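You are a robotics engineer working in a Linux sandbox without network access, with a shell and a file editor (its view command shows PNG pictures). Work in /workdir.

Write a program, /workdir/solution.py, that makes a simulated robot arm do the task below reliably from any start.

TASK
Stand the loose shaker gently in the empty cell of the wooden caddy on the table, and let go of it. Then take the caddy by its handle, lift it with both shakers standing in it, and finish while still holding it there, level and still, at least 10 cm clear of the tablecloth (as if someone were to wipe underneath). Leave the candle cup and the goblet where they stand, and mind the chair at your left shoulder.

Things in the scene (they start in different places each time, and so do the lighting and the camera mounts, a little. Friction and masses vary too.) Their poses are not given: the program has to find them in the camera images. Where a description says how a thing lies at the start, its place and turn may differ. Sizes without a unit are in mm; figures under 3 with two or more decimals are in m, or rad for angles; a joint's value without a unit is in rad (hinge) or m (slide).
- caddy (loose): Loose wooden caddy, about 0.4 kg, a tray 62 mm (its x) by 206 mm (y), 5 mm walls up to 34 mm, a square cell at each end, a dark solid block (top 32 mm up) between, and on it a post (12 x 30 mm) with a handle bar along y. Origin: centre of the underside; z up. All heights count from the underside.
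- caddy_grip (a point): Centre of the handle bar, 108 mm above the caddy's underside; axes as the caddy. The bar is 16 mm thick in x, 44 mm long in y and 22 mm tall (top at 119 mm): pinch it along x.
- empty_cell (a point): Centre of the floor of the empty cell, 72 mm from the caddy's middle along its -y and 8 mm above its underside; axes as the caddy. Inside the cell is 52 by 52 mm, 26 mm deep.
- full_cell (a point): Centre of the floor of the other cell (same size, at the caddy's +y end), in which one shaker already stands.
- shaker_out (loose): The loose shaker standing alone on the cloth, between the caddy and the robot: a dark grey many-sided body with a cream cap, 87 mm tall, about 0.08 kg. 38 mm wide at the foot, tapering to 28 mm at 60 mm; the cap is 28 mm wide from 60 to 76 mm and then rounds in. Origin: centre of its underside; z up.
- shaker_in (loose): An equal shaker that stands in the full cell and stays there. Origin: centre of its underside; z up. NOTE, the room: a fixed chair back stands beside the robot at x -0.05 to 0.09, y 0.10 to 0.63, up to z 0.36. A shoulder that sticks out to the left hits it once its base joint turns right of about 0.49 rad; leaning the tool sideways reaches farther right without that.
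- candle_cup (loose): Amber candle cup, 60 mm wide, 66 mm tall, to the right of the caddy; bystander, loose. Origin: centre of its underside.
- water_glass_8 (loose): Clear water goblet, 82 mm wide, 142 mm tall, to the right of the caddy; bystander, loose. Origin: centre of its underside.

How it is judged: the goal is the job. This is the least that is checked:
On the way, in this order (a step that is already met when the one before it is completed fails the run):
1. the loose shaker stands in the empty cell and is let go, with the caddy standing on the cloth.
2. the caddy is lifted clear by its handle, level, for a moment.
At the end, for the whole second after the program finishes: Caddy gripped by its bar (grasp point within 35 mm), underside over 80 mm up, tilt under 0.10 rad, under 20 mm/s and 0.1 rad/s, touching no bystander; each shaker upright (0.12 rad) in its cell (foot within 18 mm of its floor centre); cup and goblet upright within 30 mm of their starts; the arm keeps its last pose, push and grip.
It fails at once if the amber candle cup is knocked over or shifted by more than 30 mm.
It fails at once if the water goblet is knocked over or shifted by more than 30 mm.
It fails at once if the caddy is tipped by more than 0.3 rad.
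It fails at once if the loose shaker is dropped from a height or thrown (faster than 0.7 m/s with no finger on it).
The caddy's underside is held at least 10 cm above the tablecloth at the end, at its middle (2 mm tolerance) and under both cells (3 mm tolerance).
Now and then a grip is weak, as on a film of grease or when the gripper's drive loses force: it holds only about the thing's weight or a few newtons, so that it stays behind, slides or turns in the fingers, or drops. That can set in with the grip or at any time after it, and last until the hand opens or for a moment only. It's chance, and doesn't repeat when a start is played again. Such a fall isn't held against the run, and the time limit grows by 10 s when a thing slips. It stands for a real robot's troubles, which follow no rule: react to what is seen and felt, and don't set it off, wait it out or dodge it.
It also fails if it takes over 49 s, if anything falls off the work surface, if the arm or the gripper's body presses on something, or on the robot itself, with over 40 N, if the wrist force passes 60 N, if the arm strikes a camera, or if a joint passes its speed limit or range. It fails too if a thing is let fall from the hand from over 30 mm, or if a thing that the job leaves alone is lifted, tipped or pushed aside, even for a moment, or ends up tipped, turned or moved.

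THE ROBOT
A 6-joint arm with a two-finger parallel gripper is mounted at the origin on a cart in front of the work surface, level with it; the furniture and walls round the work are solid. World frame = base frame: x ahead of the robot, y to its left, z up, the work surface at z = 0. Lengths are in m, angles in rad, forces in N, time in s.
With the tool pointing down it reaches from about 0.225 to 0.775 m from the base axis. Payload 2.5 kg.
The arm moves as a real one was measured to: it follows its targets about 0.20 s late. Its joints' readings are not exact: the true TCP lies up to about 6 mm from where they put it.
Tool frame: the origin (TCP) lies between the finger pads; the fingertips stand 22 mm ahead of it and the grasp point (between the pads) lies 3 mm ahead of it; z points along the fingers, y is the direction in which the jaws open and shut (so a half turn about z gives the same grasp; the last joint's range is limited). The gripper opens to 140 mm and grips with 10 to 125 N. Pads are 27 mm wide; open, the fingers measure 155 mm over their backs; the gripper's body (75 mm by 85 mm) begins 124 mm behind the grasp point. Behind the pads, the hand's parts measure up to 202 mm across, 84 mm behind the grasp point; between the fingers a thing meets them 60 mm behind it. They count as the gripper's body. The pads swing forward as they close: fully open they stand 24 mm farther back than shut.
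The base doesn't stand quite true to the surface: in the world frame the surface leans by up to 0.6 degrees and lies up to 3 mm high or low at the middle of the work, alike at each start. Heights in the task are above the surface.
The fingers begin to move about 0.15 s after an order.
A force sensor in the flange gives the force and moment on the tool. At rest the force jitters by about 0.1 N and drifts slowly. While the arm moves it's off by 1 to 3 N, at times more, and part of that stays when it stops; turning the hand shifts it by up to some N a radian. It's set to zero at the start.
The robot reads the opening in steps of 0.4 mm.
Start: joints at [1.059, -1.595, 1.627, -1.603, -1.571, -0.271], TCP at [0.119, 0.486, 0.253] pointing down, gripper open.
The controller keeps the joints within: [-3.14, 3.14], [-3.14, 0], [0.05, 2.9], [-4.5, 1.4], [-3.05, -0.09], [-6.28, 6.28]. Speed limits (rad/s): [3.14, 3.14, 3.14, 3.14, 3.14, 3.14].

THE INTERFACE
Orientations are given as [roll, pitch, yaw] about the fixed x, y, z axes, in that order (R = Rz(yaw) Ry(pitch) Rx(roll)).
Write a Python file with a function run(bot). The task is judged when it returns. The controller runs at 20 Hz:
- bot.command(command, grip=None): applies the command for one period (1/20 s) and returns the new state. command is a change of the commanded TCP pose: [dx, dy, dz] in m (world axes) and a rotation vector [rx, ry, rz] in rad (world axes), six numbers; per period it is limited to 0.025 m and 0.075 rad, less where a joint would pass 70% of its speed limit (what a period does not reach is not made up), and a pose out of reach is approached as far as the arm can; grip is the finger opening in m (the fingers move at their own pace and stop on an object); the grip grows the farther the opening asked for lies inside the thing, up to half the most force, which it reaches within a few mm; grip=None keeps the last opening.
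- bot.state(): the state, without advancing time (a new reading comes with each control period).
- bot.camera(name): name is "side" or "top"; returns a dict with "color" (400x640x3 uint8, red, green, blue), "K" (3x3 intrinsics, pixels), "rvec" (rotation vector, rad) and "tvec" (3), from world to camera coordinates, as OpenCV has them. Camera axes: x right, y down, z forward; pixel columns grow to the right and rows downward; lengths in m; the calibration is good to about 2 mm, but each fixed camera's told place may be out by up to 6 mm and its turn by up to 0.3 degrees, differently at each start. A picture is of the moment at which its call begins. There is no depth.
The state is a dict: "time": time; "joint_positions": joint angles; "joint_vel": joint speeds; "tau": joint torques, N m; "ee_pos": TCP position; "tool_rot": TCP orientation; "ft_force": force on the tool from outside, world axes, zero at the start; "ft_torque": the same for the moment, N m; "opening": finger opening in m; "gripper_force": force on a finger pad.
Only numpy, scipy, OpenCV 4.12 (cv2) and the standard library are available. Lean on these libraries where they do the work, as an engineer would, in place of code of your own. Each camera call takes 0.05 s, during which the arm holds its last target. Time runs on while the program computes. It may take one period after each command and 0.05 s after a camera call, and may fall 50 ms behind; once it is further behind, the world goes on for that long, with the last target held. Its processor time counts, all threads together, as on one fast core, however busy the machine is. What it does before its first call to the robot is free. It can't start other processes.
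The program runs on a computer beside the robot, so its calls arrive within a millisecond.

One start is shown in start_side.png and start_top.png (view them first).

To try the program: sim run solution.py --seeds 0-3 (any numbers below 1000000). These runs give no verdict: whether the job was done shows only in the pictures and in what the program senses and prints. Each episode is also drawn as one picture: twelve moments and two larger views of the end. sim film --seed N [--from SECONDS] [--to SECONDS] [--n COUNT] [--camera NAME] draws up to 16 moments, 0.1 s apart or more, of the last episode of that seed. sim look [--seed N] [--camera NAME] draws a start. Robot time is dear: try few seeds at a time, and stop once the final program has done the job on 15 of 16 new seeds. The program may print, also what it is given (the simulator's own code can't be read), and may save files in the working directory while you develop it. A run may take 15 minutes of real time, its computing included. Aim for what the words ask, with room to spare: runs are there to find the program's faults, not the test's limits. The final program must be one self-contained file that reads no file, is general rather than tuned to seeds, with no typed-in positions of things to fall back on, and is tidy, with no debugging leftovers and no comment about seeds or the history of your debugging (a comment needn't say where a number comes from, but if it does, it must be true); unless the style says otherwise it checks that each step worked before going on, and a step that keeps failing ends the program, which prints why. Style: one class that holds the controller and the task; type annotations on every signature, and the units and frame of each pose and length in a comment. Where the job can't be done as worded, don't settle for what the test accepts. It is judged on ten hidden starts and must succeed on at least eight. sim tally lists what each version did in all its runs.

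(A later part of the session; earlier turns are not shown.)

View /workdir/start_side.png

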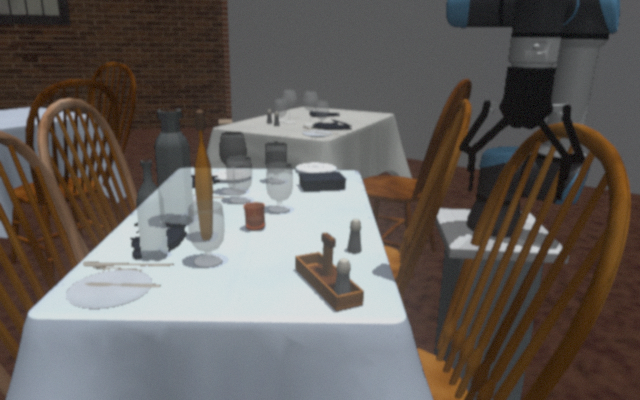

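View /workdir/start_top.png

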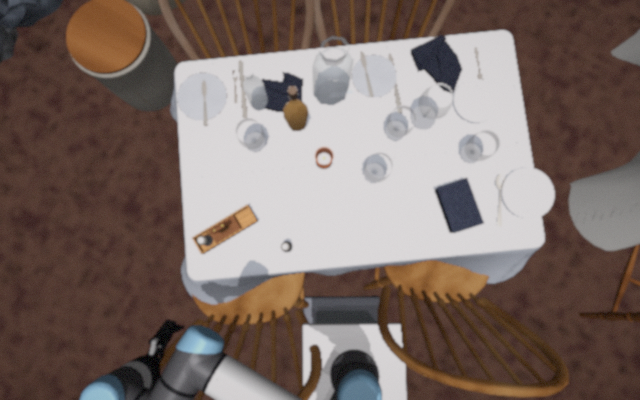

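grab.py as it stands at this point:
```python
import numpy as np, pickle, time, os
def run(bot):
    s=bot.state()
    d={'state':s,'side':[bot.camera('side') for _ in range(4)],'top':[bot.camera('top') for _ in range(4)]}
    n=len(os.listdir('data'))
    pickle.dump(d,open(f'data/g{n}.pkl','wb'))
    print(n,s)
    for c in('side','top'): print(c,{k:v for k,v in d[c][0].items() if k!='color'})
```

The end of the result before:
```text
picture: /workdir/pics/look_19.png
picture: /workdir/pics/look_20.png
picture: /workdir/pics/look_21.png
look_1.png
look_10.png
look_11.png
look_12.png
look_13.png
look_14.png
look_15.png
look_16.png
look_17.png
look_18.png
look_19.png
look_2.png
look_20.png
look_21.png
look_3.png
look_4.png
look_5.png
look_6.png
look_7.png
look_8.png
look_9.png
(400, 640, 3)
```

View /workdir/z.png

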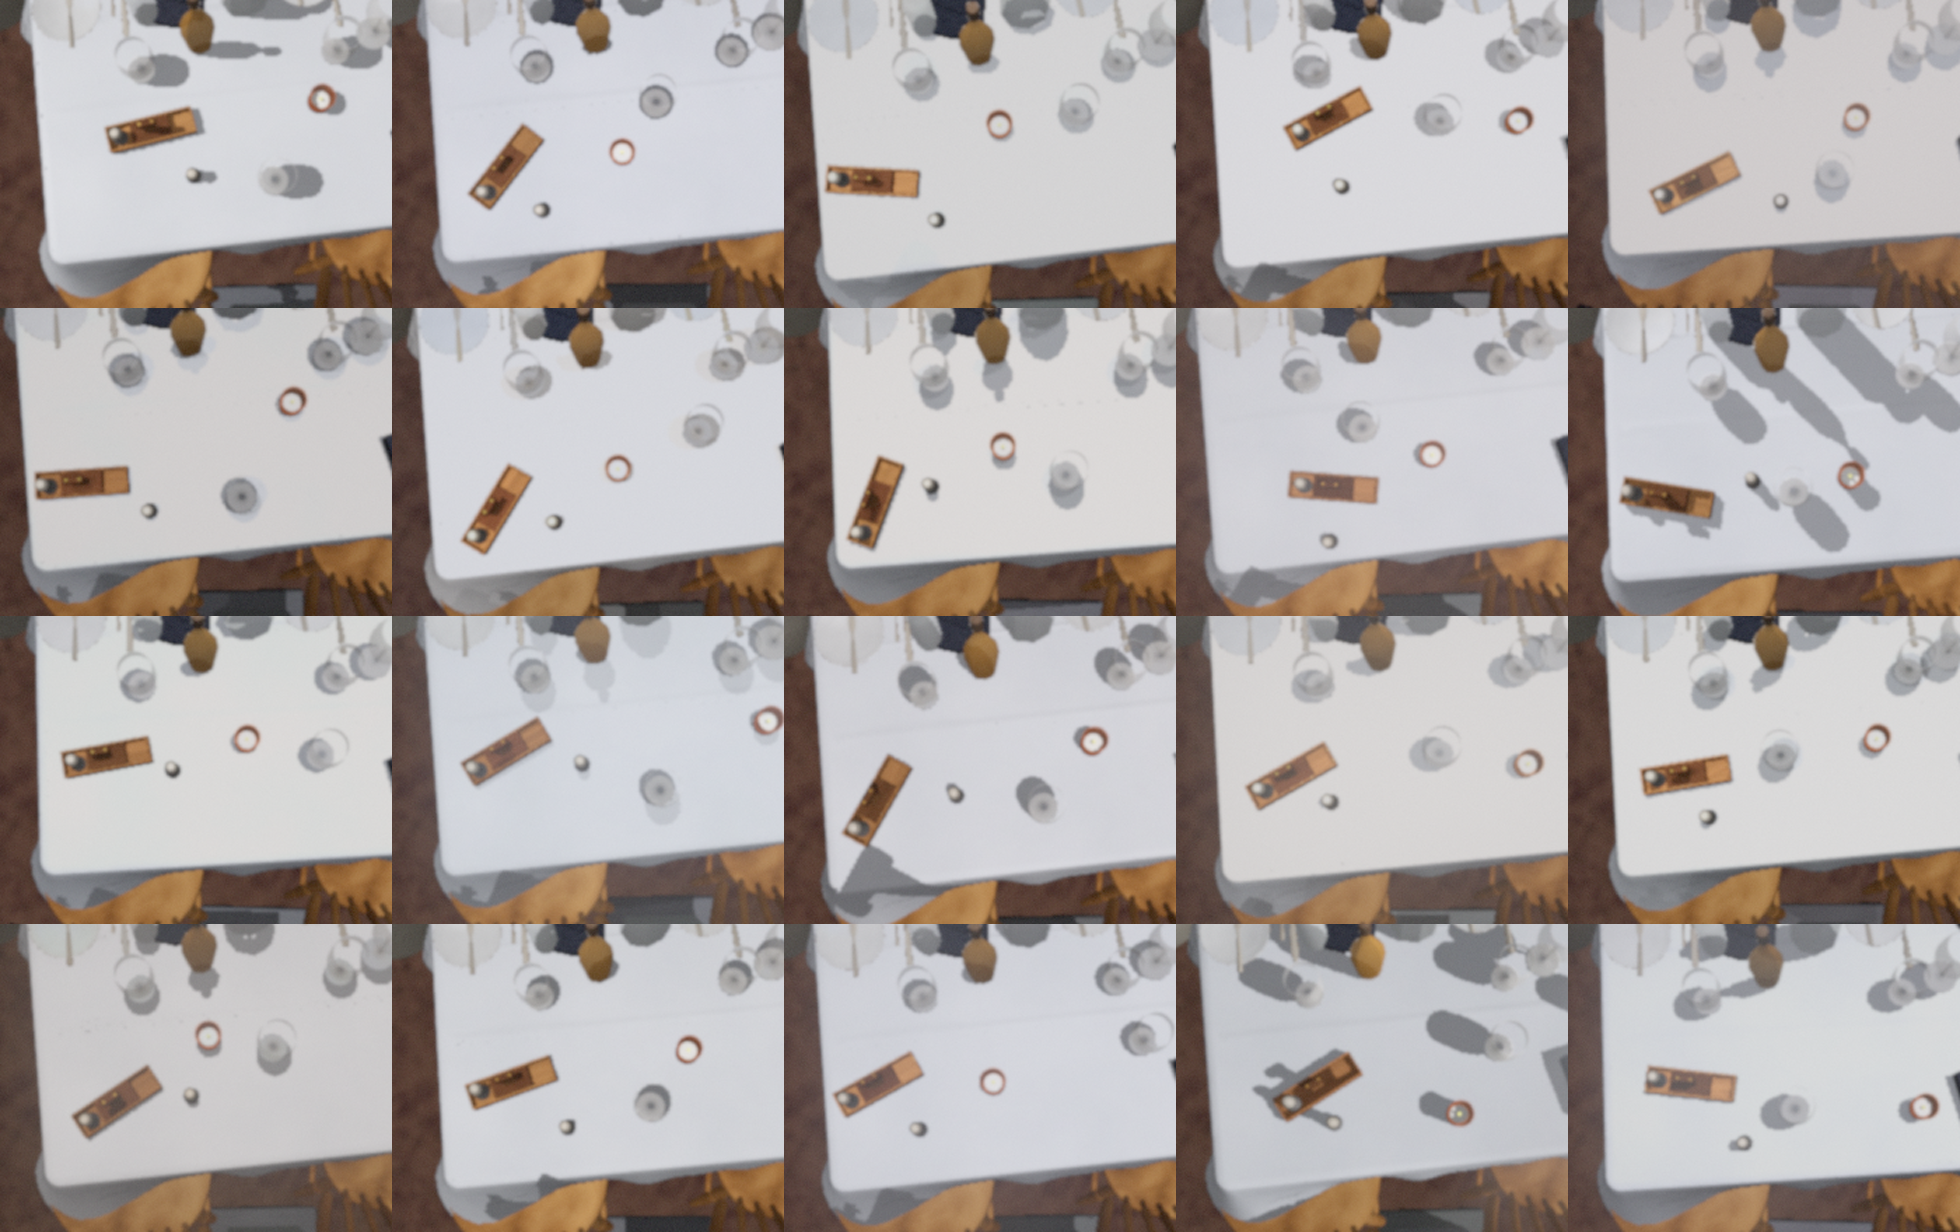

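```bash
cd /workdir; mv data/g1.pkl data/s0.pkl; mv data/g0.pkl data/s1.pkl; cat > grab.py <<'E'
import numpy as np, pickle, os
def run(bot):
    d={'side':[bot.camera('side') for _ in range(2)],'top':[bot.camera('top') for _ in range(2)]}
    n=int(abs(d['top'][0]['tvec'][0])*1e8)
    pickle.dump(d,open(f'data/t{n}.pkl','wb'))
    print('file',n)
E
sim run grab.py --seeds 2-21 > log.txt; python3 - <<'E'
import re,os
t=open('log.txt').read()
for s,n in re.findall(r'seed (\d+):.*?file (\d+)',t,re.S): os.rename(f'data/t{n}.pkl',f'data/s{s}.pkl')
E
ls data; python3 - <<'E'
import cv2,numpy as np,pickle
ims=[pickle.load(open(f'data/s{i}.pkl','rb'))['side'][0]['color'][...,::-1] for i in range(2,22)]
ims=[cv2.resize(i[170:330,220:420],None,fx=2,fy=2,interpolation=cv2.INTER_CUBIC) for i in ims]
cv2.imwrite('z.png',np.vstack([np.hstack(ims[i:i+5]) for i in range(0,20,5)]))
# metric top views
out=[]
for i in range(2,22):
    k=pickle.load(open(f'data/s{i}.pkl','rb'))['top'][0]
    X,Y=np.meshgrid(np.arange(0.8,0.2,-0.0016),np.arange(0.6,-0.04,-0.0016),indexing='ij')
    P=np.stack([X,Y,0*X+0.02],-1).reshape(-1,3)
    uv=cv2.projectPoints(P,k['rvec'],k['tvec'],k['K'],None)[0].reshape(*X.shape,2).astype(np.float32)
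    im=cv2.remap(k['color'],uv,None,cv2.INTER_CUBIC)[...,::-1].copy()
    f=lambda x,y:(int((0.6-y)/.0016),int((0.8-x)/.0016))
    for g in np.arange(0,1,.1):
        cv2.line(im,f(g,-1),f(g,1),(200,160,120),1);cv2.line(im,f(0,g),f(1,g),(200,160,120),1)
    q=0.51
    for lean in (0,15,30,45):
        l=.1333-.324*np.sin(np.radians(lean)); c,s=np.cos(q),np.sin(q)
        cv2.line(im,f(-l*s,l*c),f(c-l*s,s+l*c),(0,0,255),1)
    cv2.putText(im,str(i),(5,20),0,.7,(255,0,0),2)
    out.append(im)
cv2.imwrite('z2.png',np.vstack([np.hstack(out[i:i+5]) for i in range(0,20,5)]))
E
```

View /workdir/z.png

View /workdir/z2.png

```text
s0.pkl
s1.pkl
s10.pkl
s11.pkl
s12.pkl
s13.pkl
s14.pkl
s15.pkl
s16.pkl
s17.pkl
s18.pkl
s19.pkl
s2.pkl
s20.pkl
s21.pkl
s3.pkl
s4.pkl
s5.pkl
s6.pkl
s7.pkl
s8.pkl
s9.pkl
```

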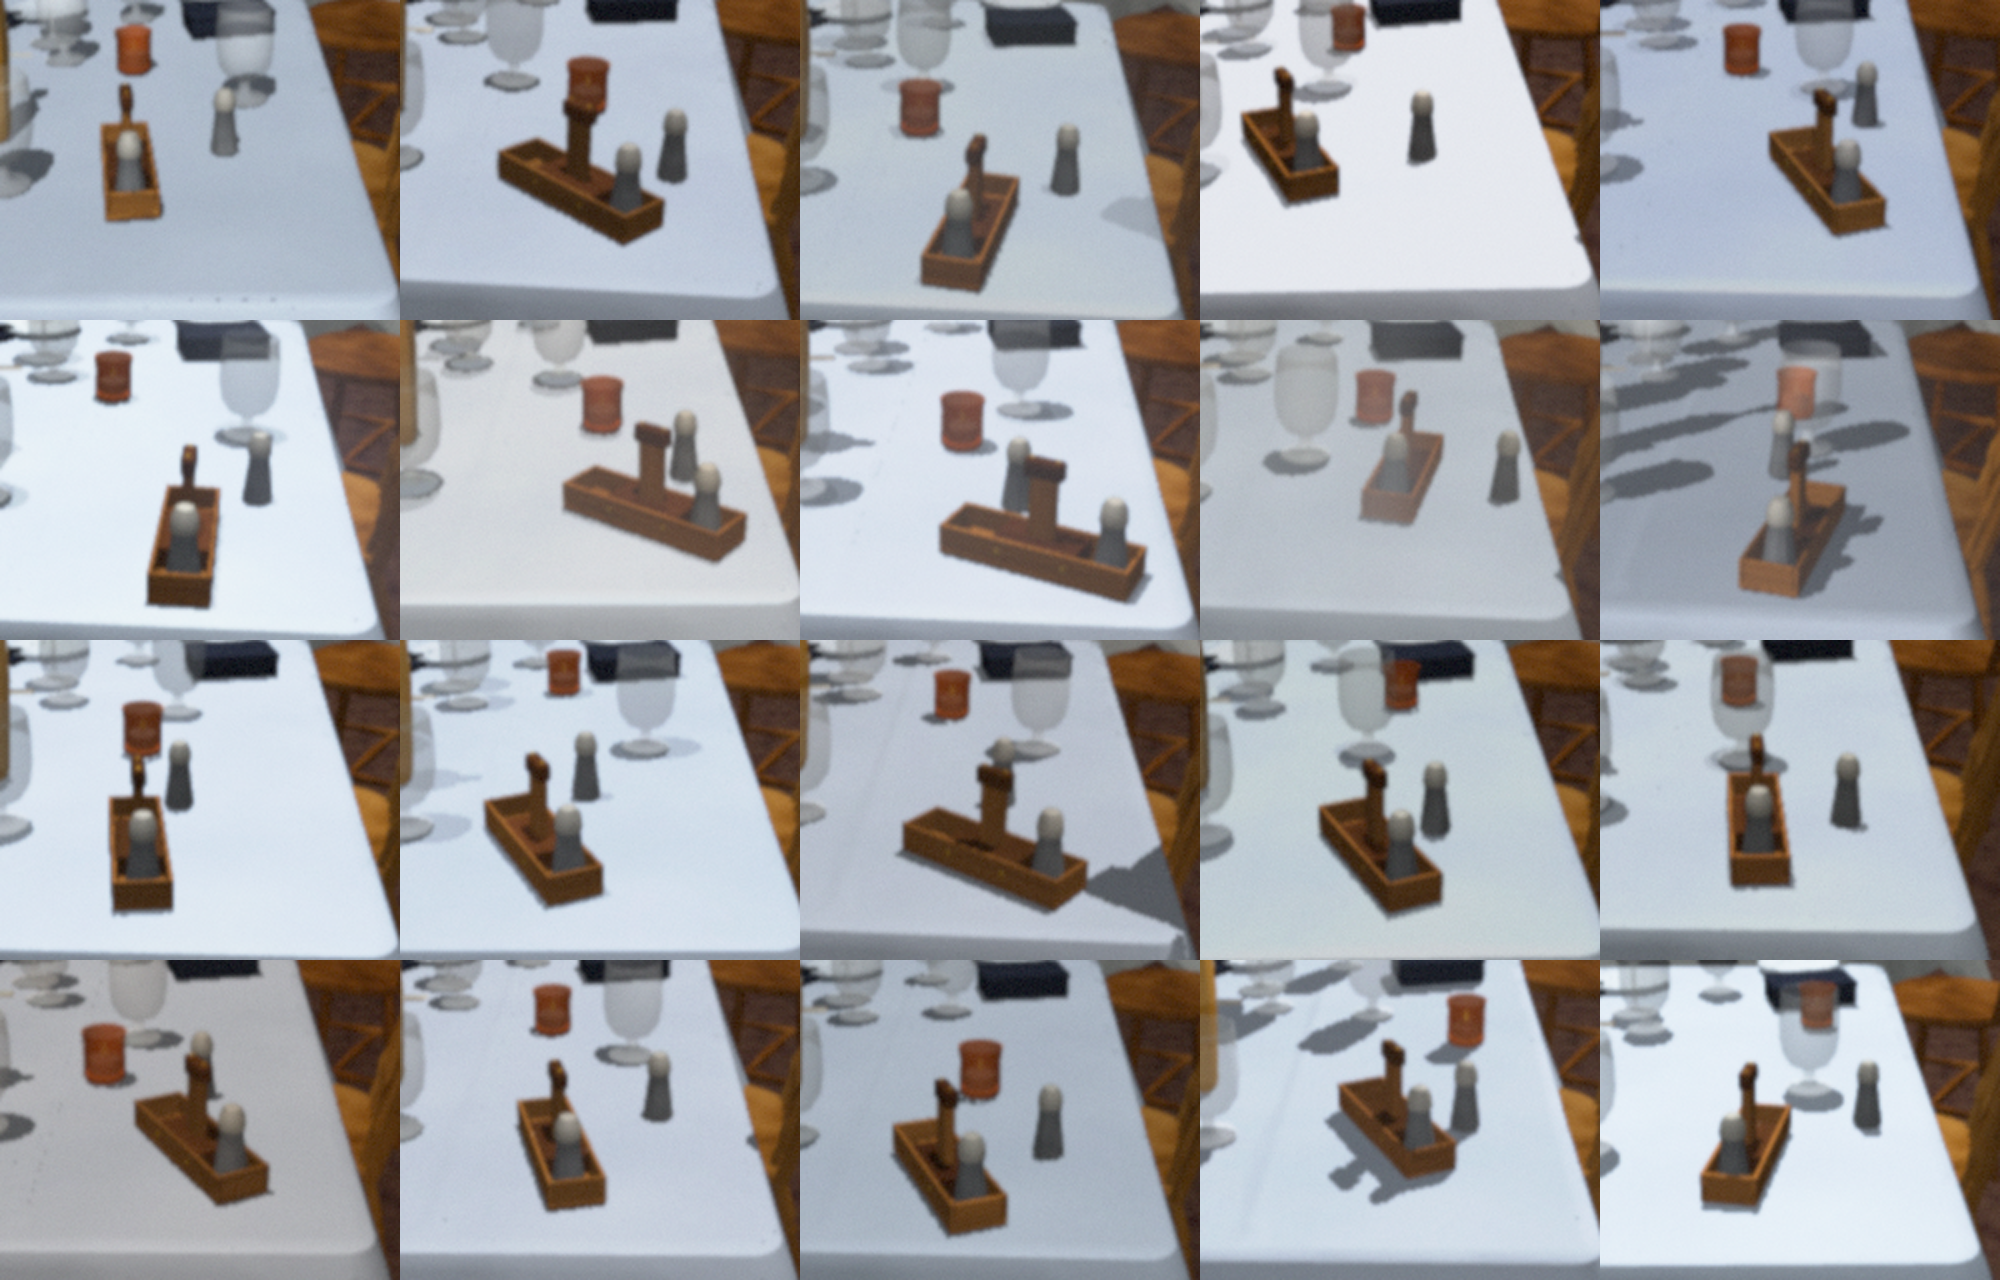

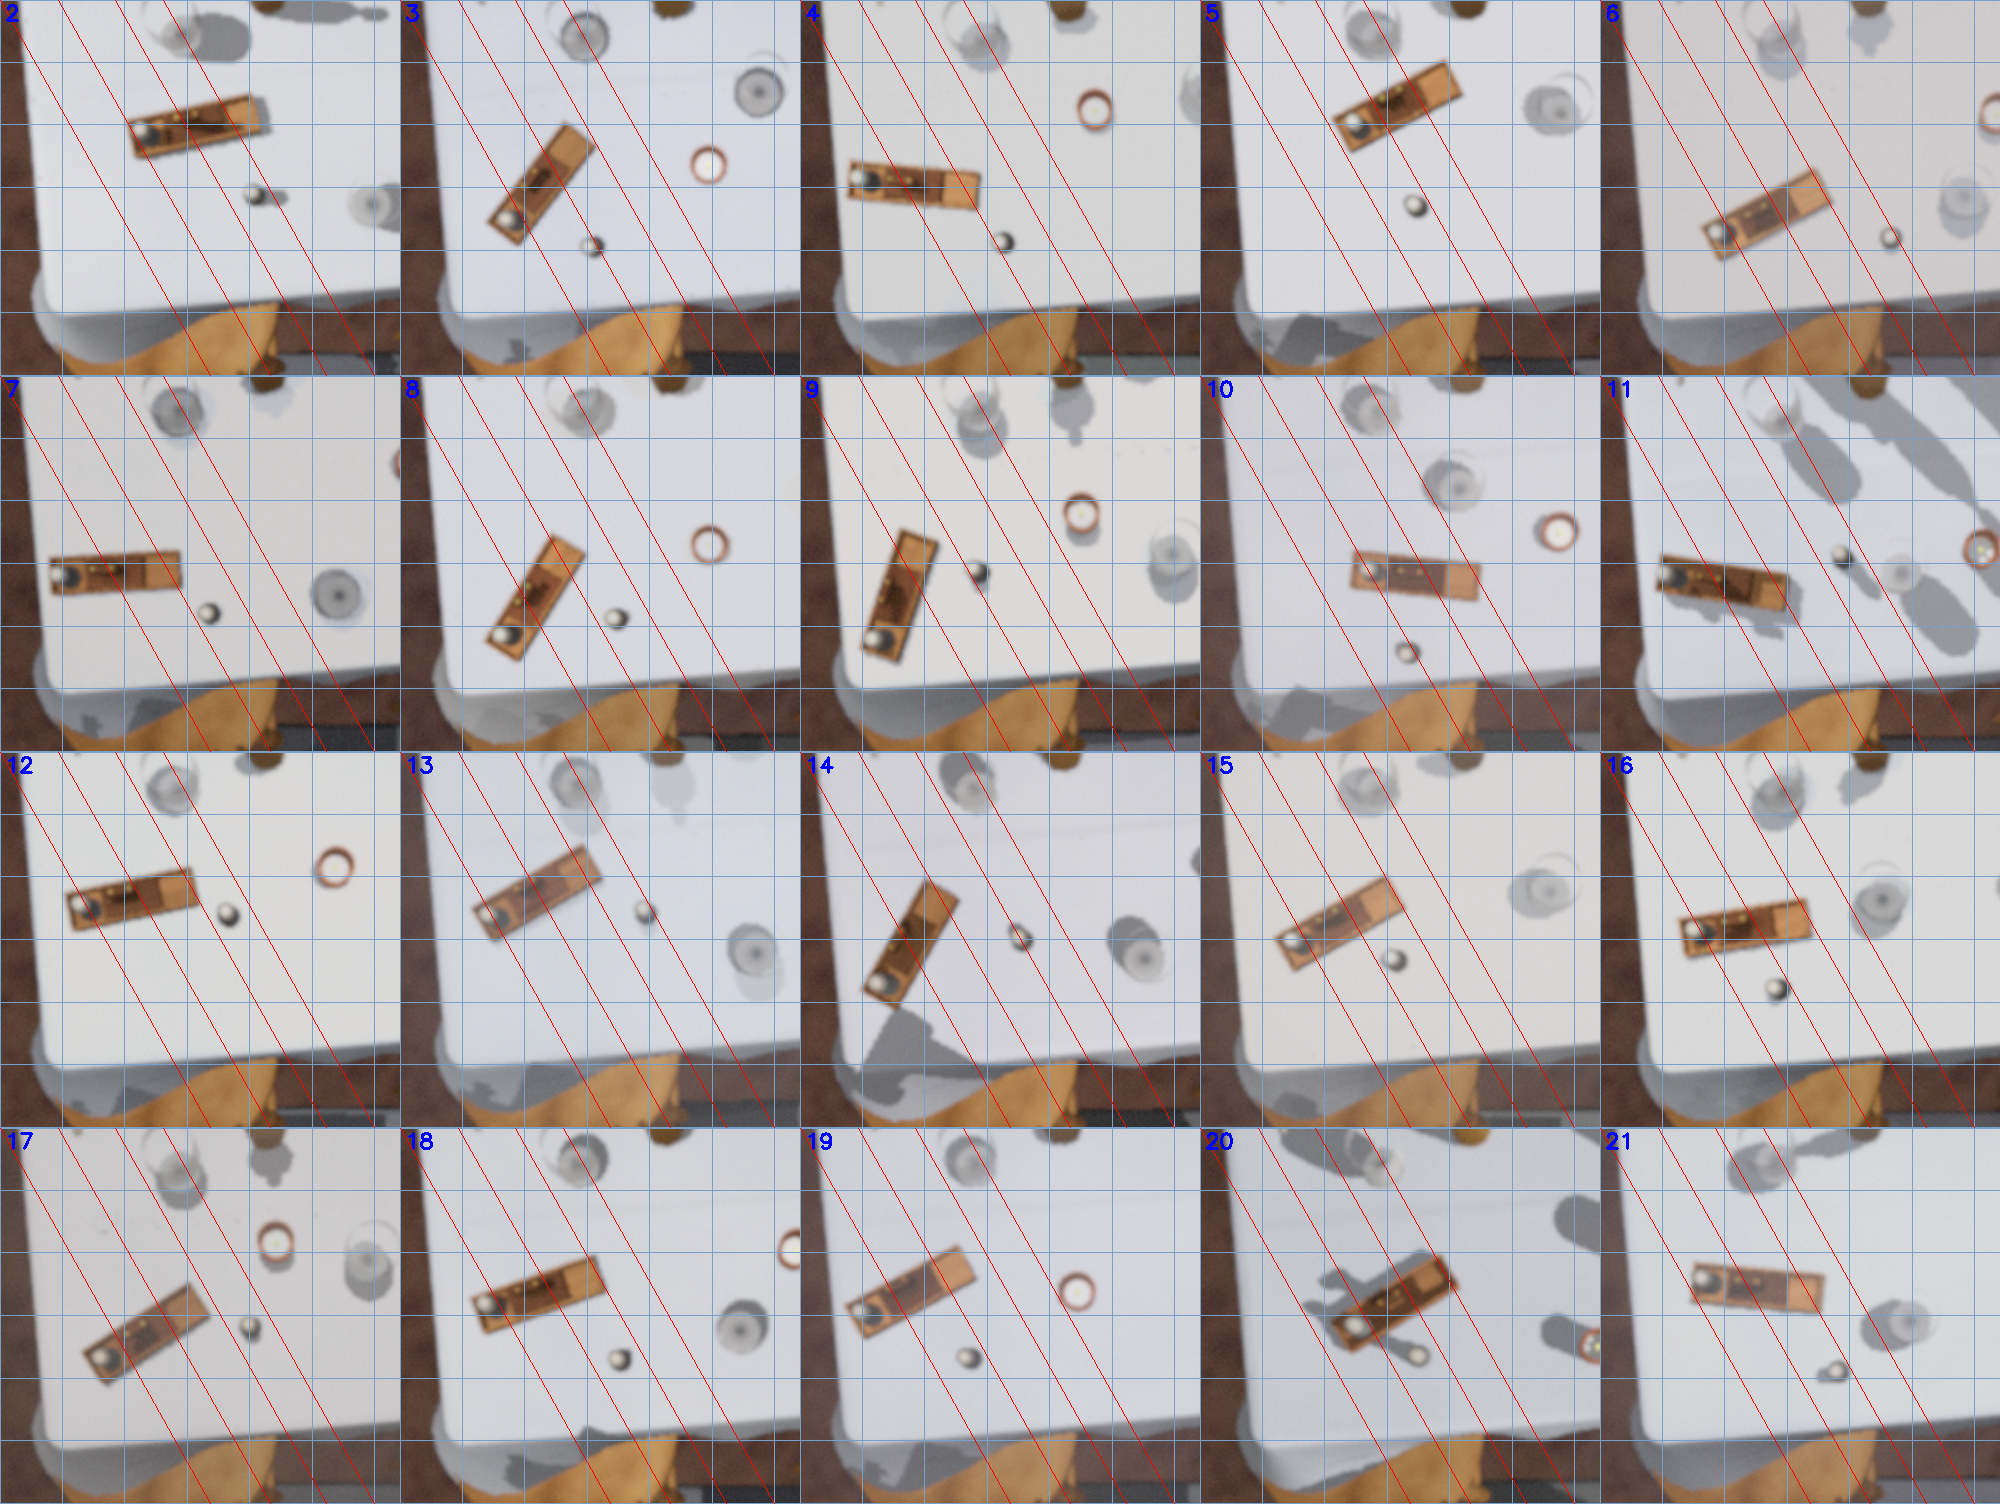

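```bash
cd /workdir; cat > exp1.py <<'E'
import numpy as np, pickle
from scipy.spatial.transform import Rotation as Ro
def run(bot):
    s=bot.state(); P=[s['ee_pos'].copy(),Ro.from_euler('xyz',s['tool_rot'])]
    log=[];shots=[]
    def cmd(c,g=None):
        s=bot.command(c,g); log.append((s,P[0].copy(),P[1].as_rotvec(),g)); return s
    def move(p,R,T,g=None):
        p0,R0=P[0].copy(),P[1]; rv=(R*R0.inv()).as_rotvec(); n=int(T*20); a0=0
        for i in range(1,n+1):
            t=i/n;a=t**3*(10-15*t+6*t*t)
            P[0]=p0+(p-p0)*a;P[1]=Ro.from_rotvec(rv*a)*R0
            cmd(np.r_[(p-p0)*(a-a0),rv*(a-a0)],g);a0=a
    def wait(T,g=None):
        for i in range(int(T*20)): cmd(np.zeros(6),g)
    def shot(n): shots.append((n,bot.state(),bot.camera('side'),bot.camera('top')))
    def ori(psi,th): return Ro.from_euler('z',psi)*Ro.from_euler('x',-th)*Ro.from_euler('xyz',[np.pi,0,np.pi/2])
    shot('bg')
    move(np.array([.42,.45,.2]),ori(0,0),1.5)
    move(np.array([.42,.45,.05]),ori(0,0),1.0);wait(.5);shot('140')
    for g in (.07,.05,.028,0.0):
        wait(.9,g);shot(str(g))
    move(np.array([.42,.45,.05]),ori(np.pi/2,0),2.0,.028);wait(.5);shot('edge')
    move(np.array([.42,.36,.07]),ori(.5,.35),2.0,.06);wait(.5);shot('l20')
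    move(np.array([.42,.30,.07]),ori(.5,.7),1.2,.06);wait(.5);shot('l40')
    pickle.dump((log,shots),open('data/exp1.pkl','wb'))
E
sim run exp1.py --seeds 5; python3 - <<'E'
import pickle,cv2,numpy as np
log,sh=pickle.load(open('data/exp1.pkl','rb'))
ims=[cv2.resize(s[2]['color'][100:330,270:420,::-1],None,fx=3.2,fy=3.2,interpolation=cv2.INTER_CUBIC) for s in sh[1:]]
cv2.imwrite('z.png',np.vstack([np.hstack(ims[:4]),np.hstack(ims[4:])]))
ims=[cv2.resize(s[3]['color'][170:330,130:330,::-1],None,fx=4,fy=4,interpolation=cv2.INTER_CUBIC) for s in sh[-2:]]
cv2.imwrite('z2.png',np.hstack(ims))
np.set_printoptions(precision=4,suppress=True,linewidth=200)
for s,p,r,g in log[::2]: print('%.2f'%s['time'],(s['ee_pos']-p)*1000,g,round(s['opening'],4),round(s['gripper_force'],1),s['ft_force'].round(2),s['joint_positions'][0].round(3))
E
```

View /workdir/z.png

View /workdir/z2.png

```text
seed 5: stopped at 2.32 s: the arm or the gripper's body pressed on something with over 40 N (arm upper on chair_1_c22) (2.32 s)
  peaks (forces smoothed over 0.04 s; joint_speed as a share of its limit): {'wrist_N': 1.79, 'joint_speed': 0.27}
seed 5 drawn, picture: /workdir/pics/film_23_5.png
1 run
Traceback (most recent call last):
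  File "<stdin>", line 2, in <module>
FileNotFoundError: [Errno 2] No such file or directory: 'data/exp1.pkl'
```

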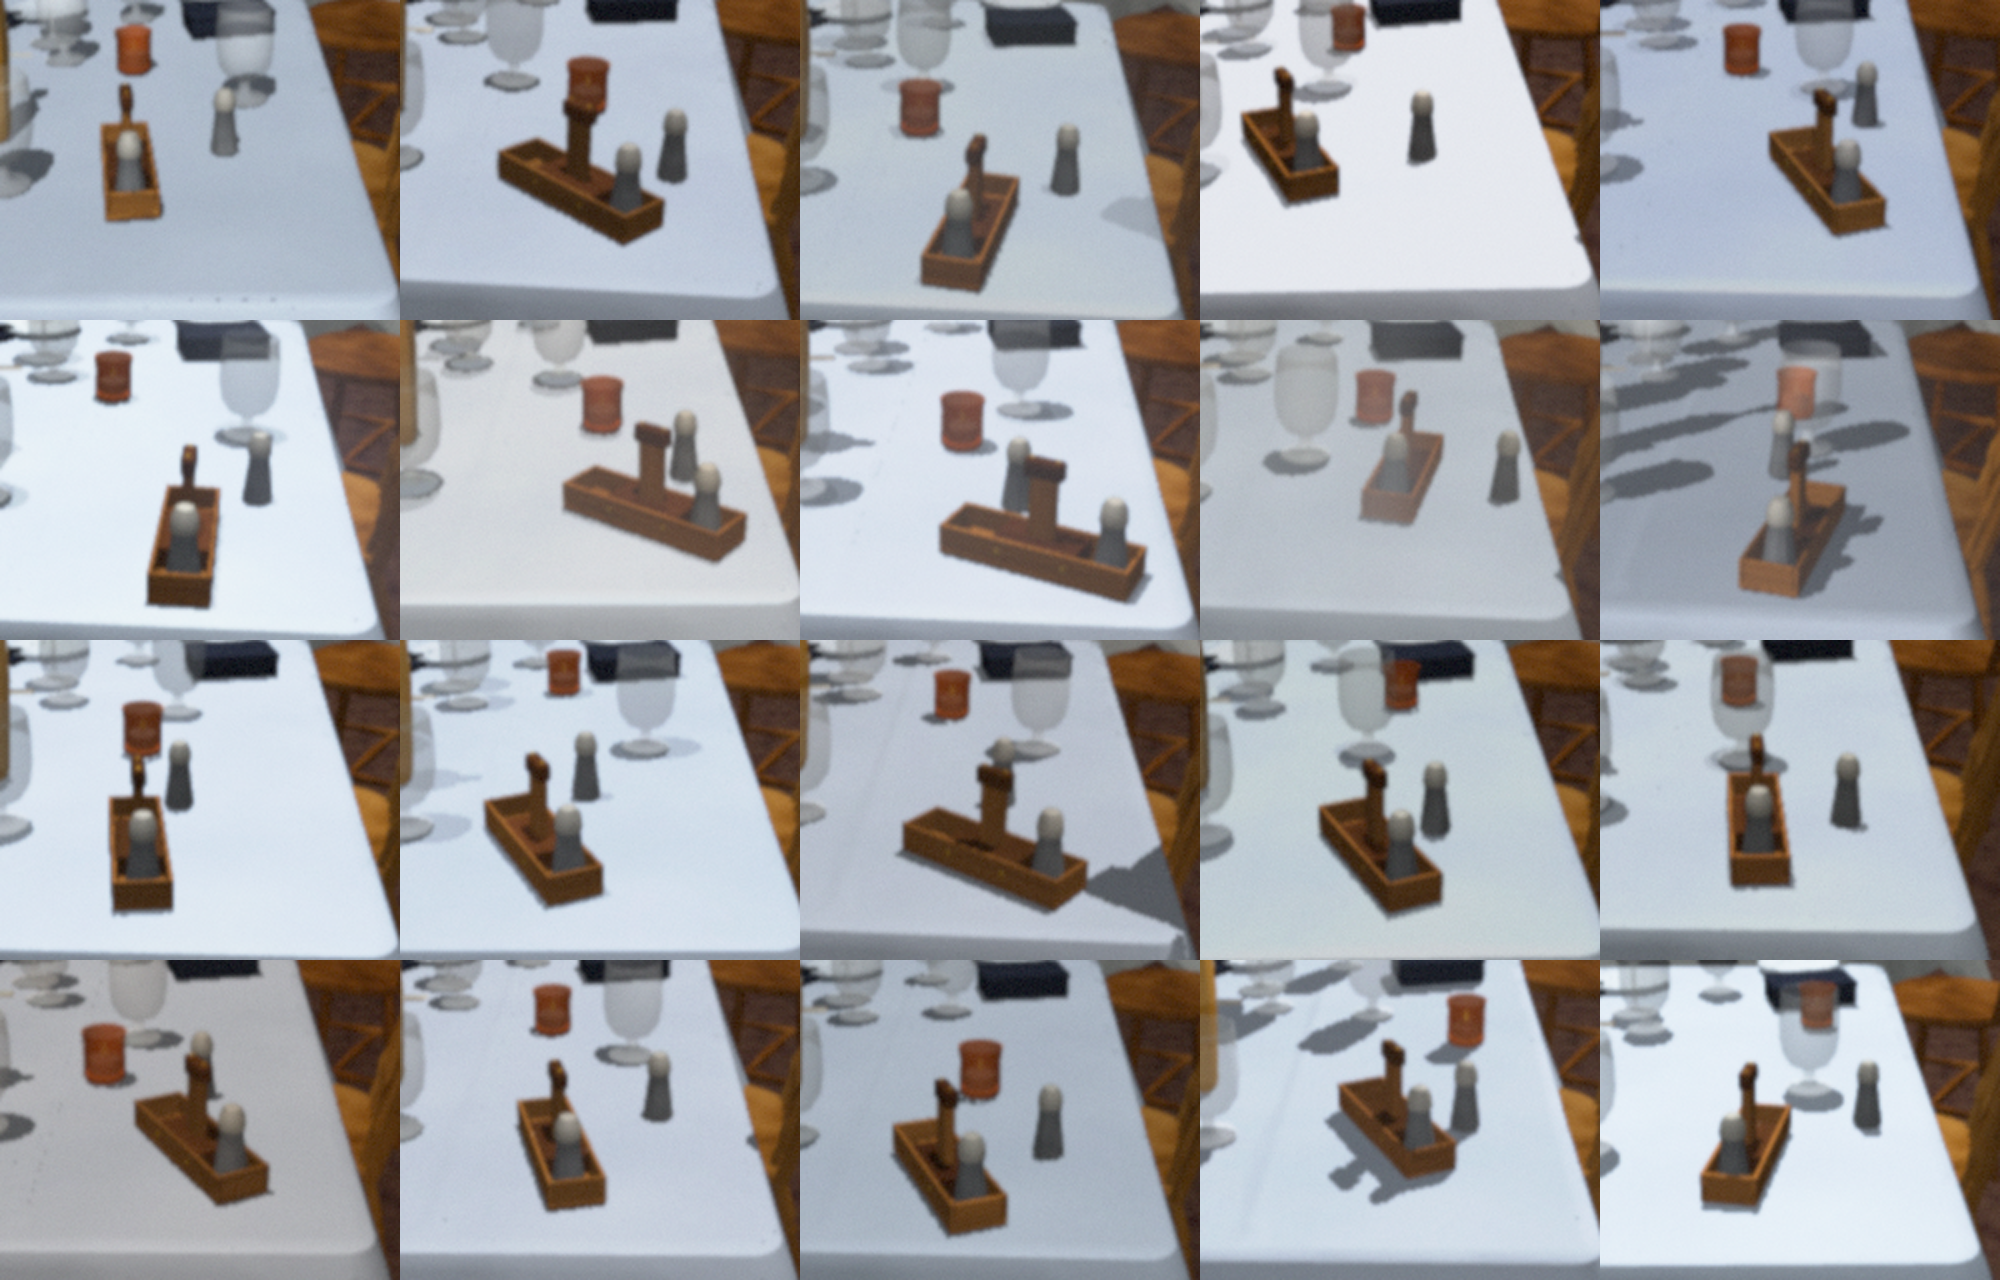

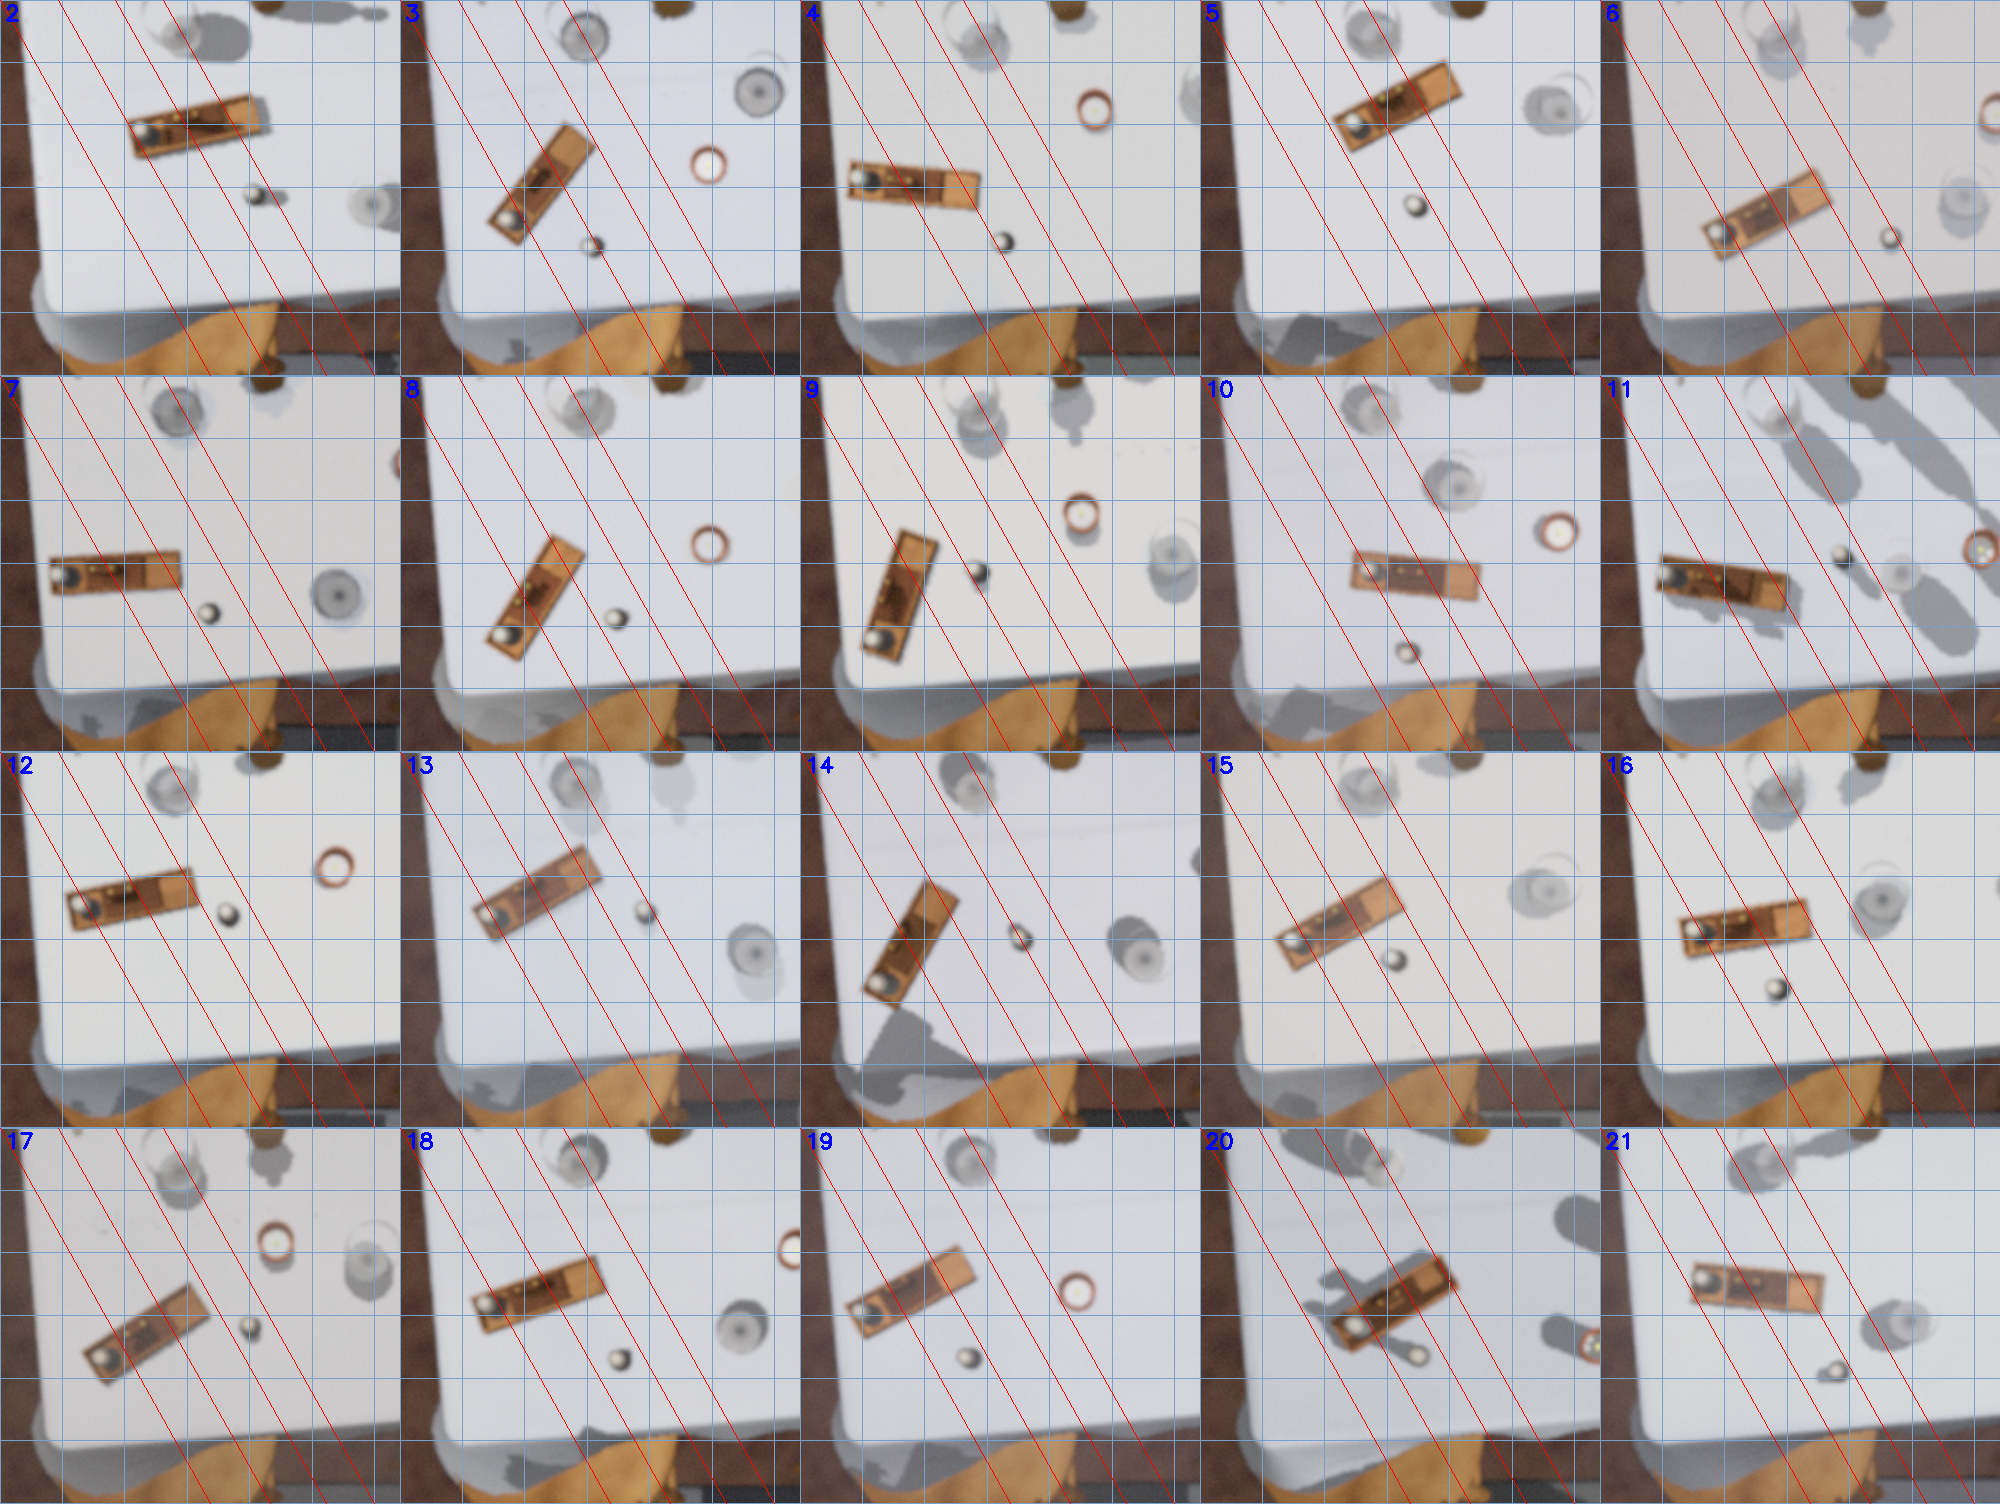

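View /workdir/pics/film_23_5.png

```bash
cd /workdir; python3 - <<'E'
import pickle,cv2,numpy as np
d=pickle.load(open('data/s5.pkl','rb'))
s=cv2.resize(d['side'][0]['color'][80:400,400:640,::-1],None,fx=3.5,fy=3.5,interpolation=cv2.INTER_CUBIC)
t=cv2.resize(d['top'][0]['color'][240:400,130:430,::-1],None,fx=3.5,fy=3.5,interpolation=cv2.INTER_CUBIC)
t=np.vstack([t,np.zeros_like(t)])
cv2.imwrite('z.png',(255*(np.hstack([s,t])/255)**.7).astype(np.uint8))
E
```

View /workdir/z.png

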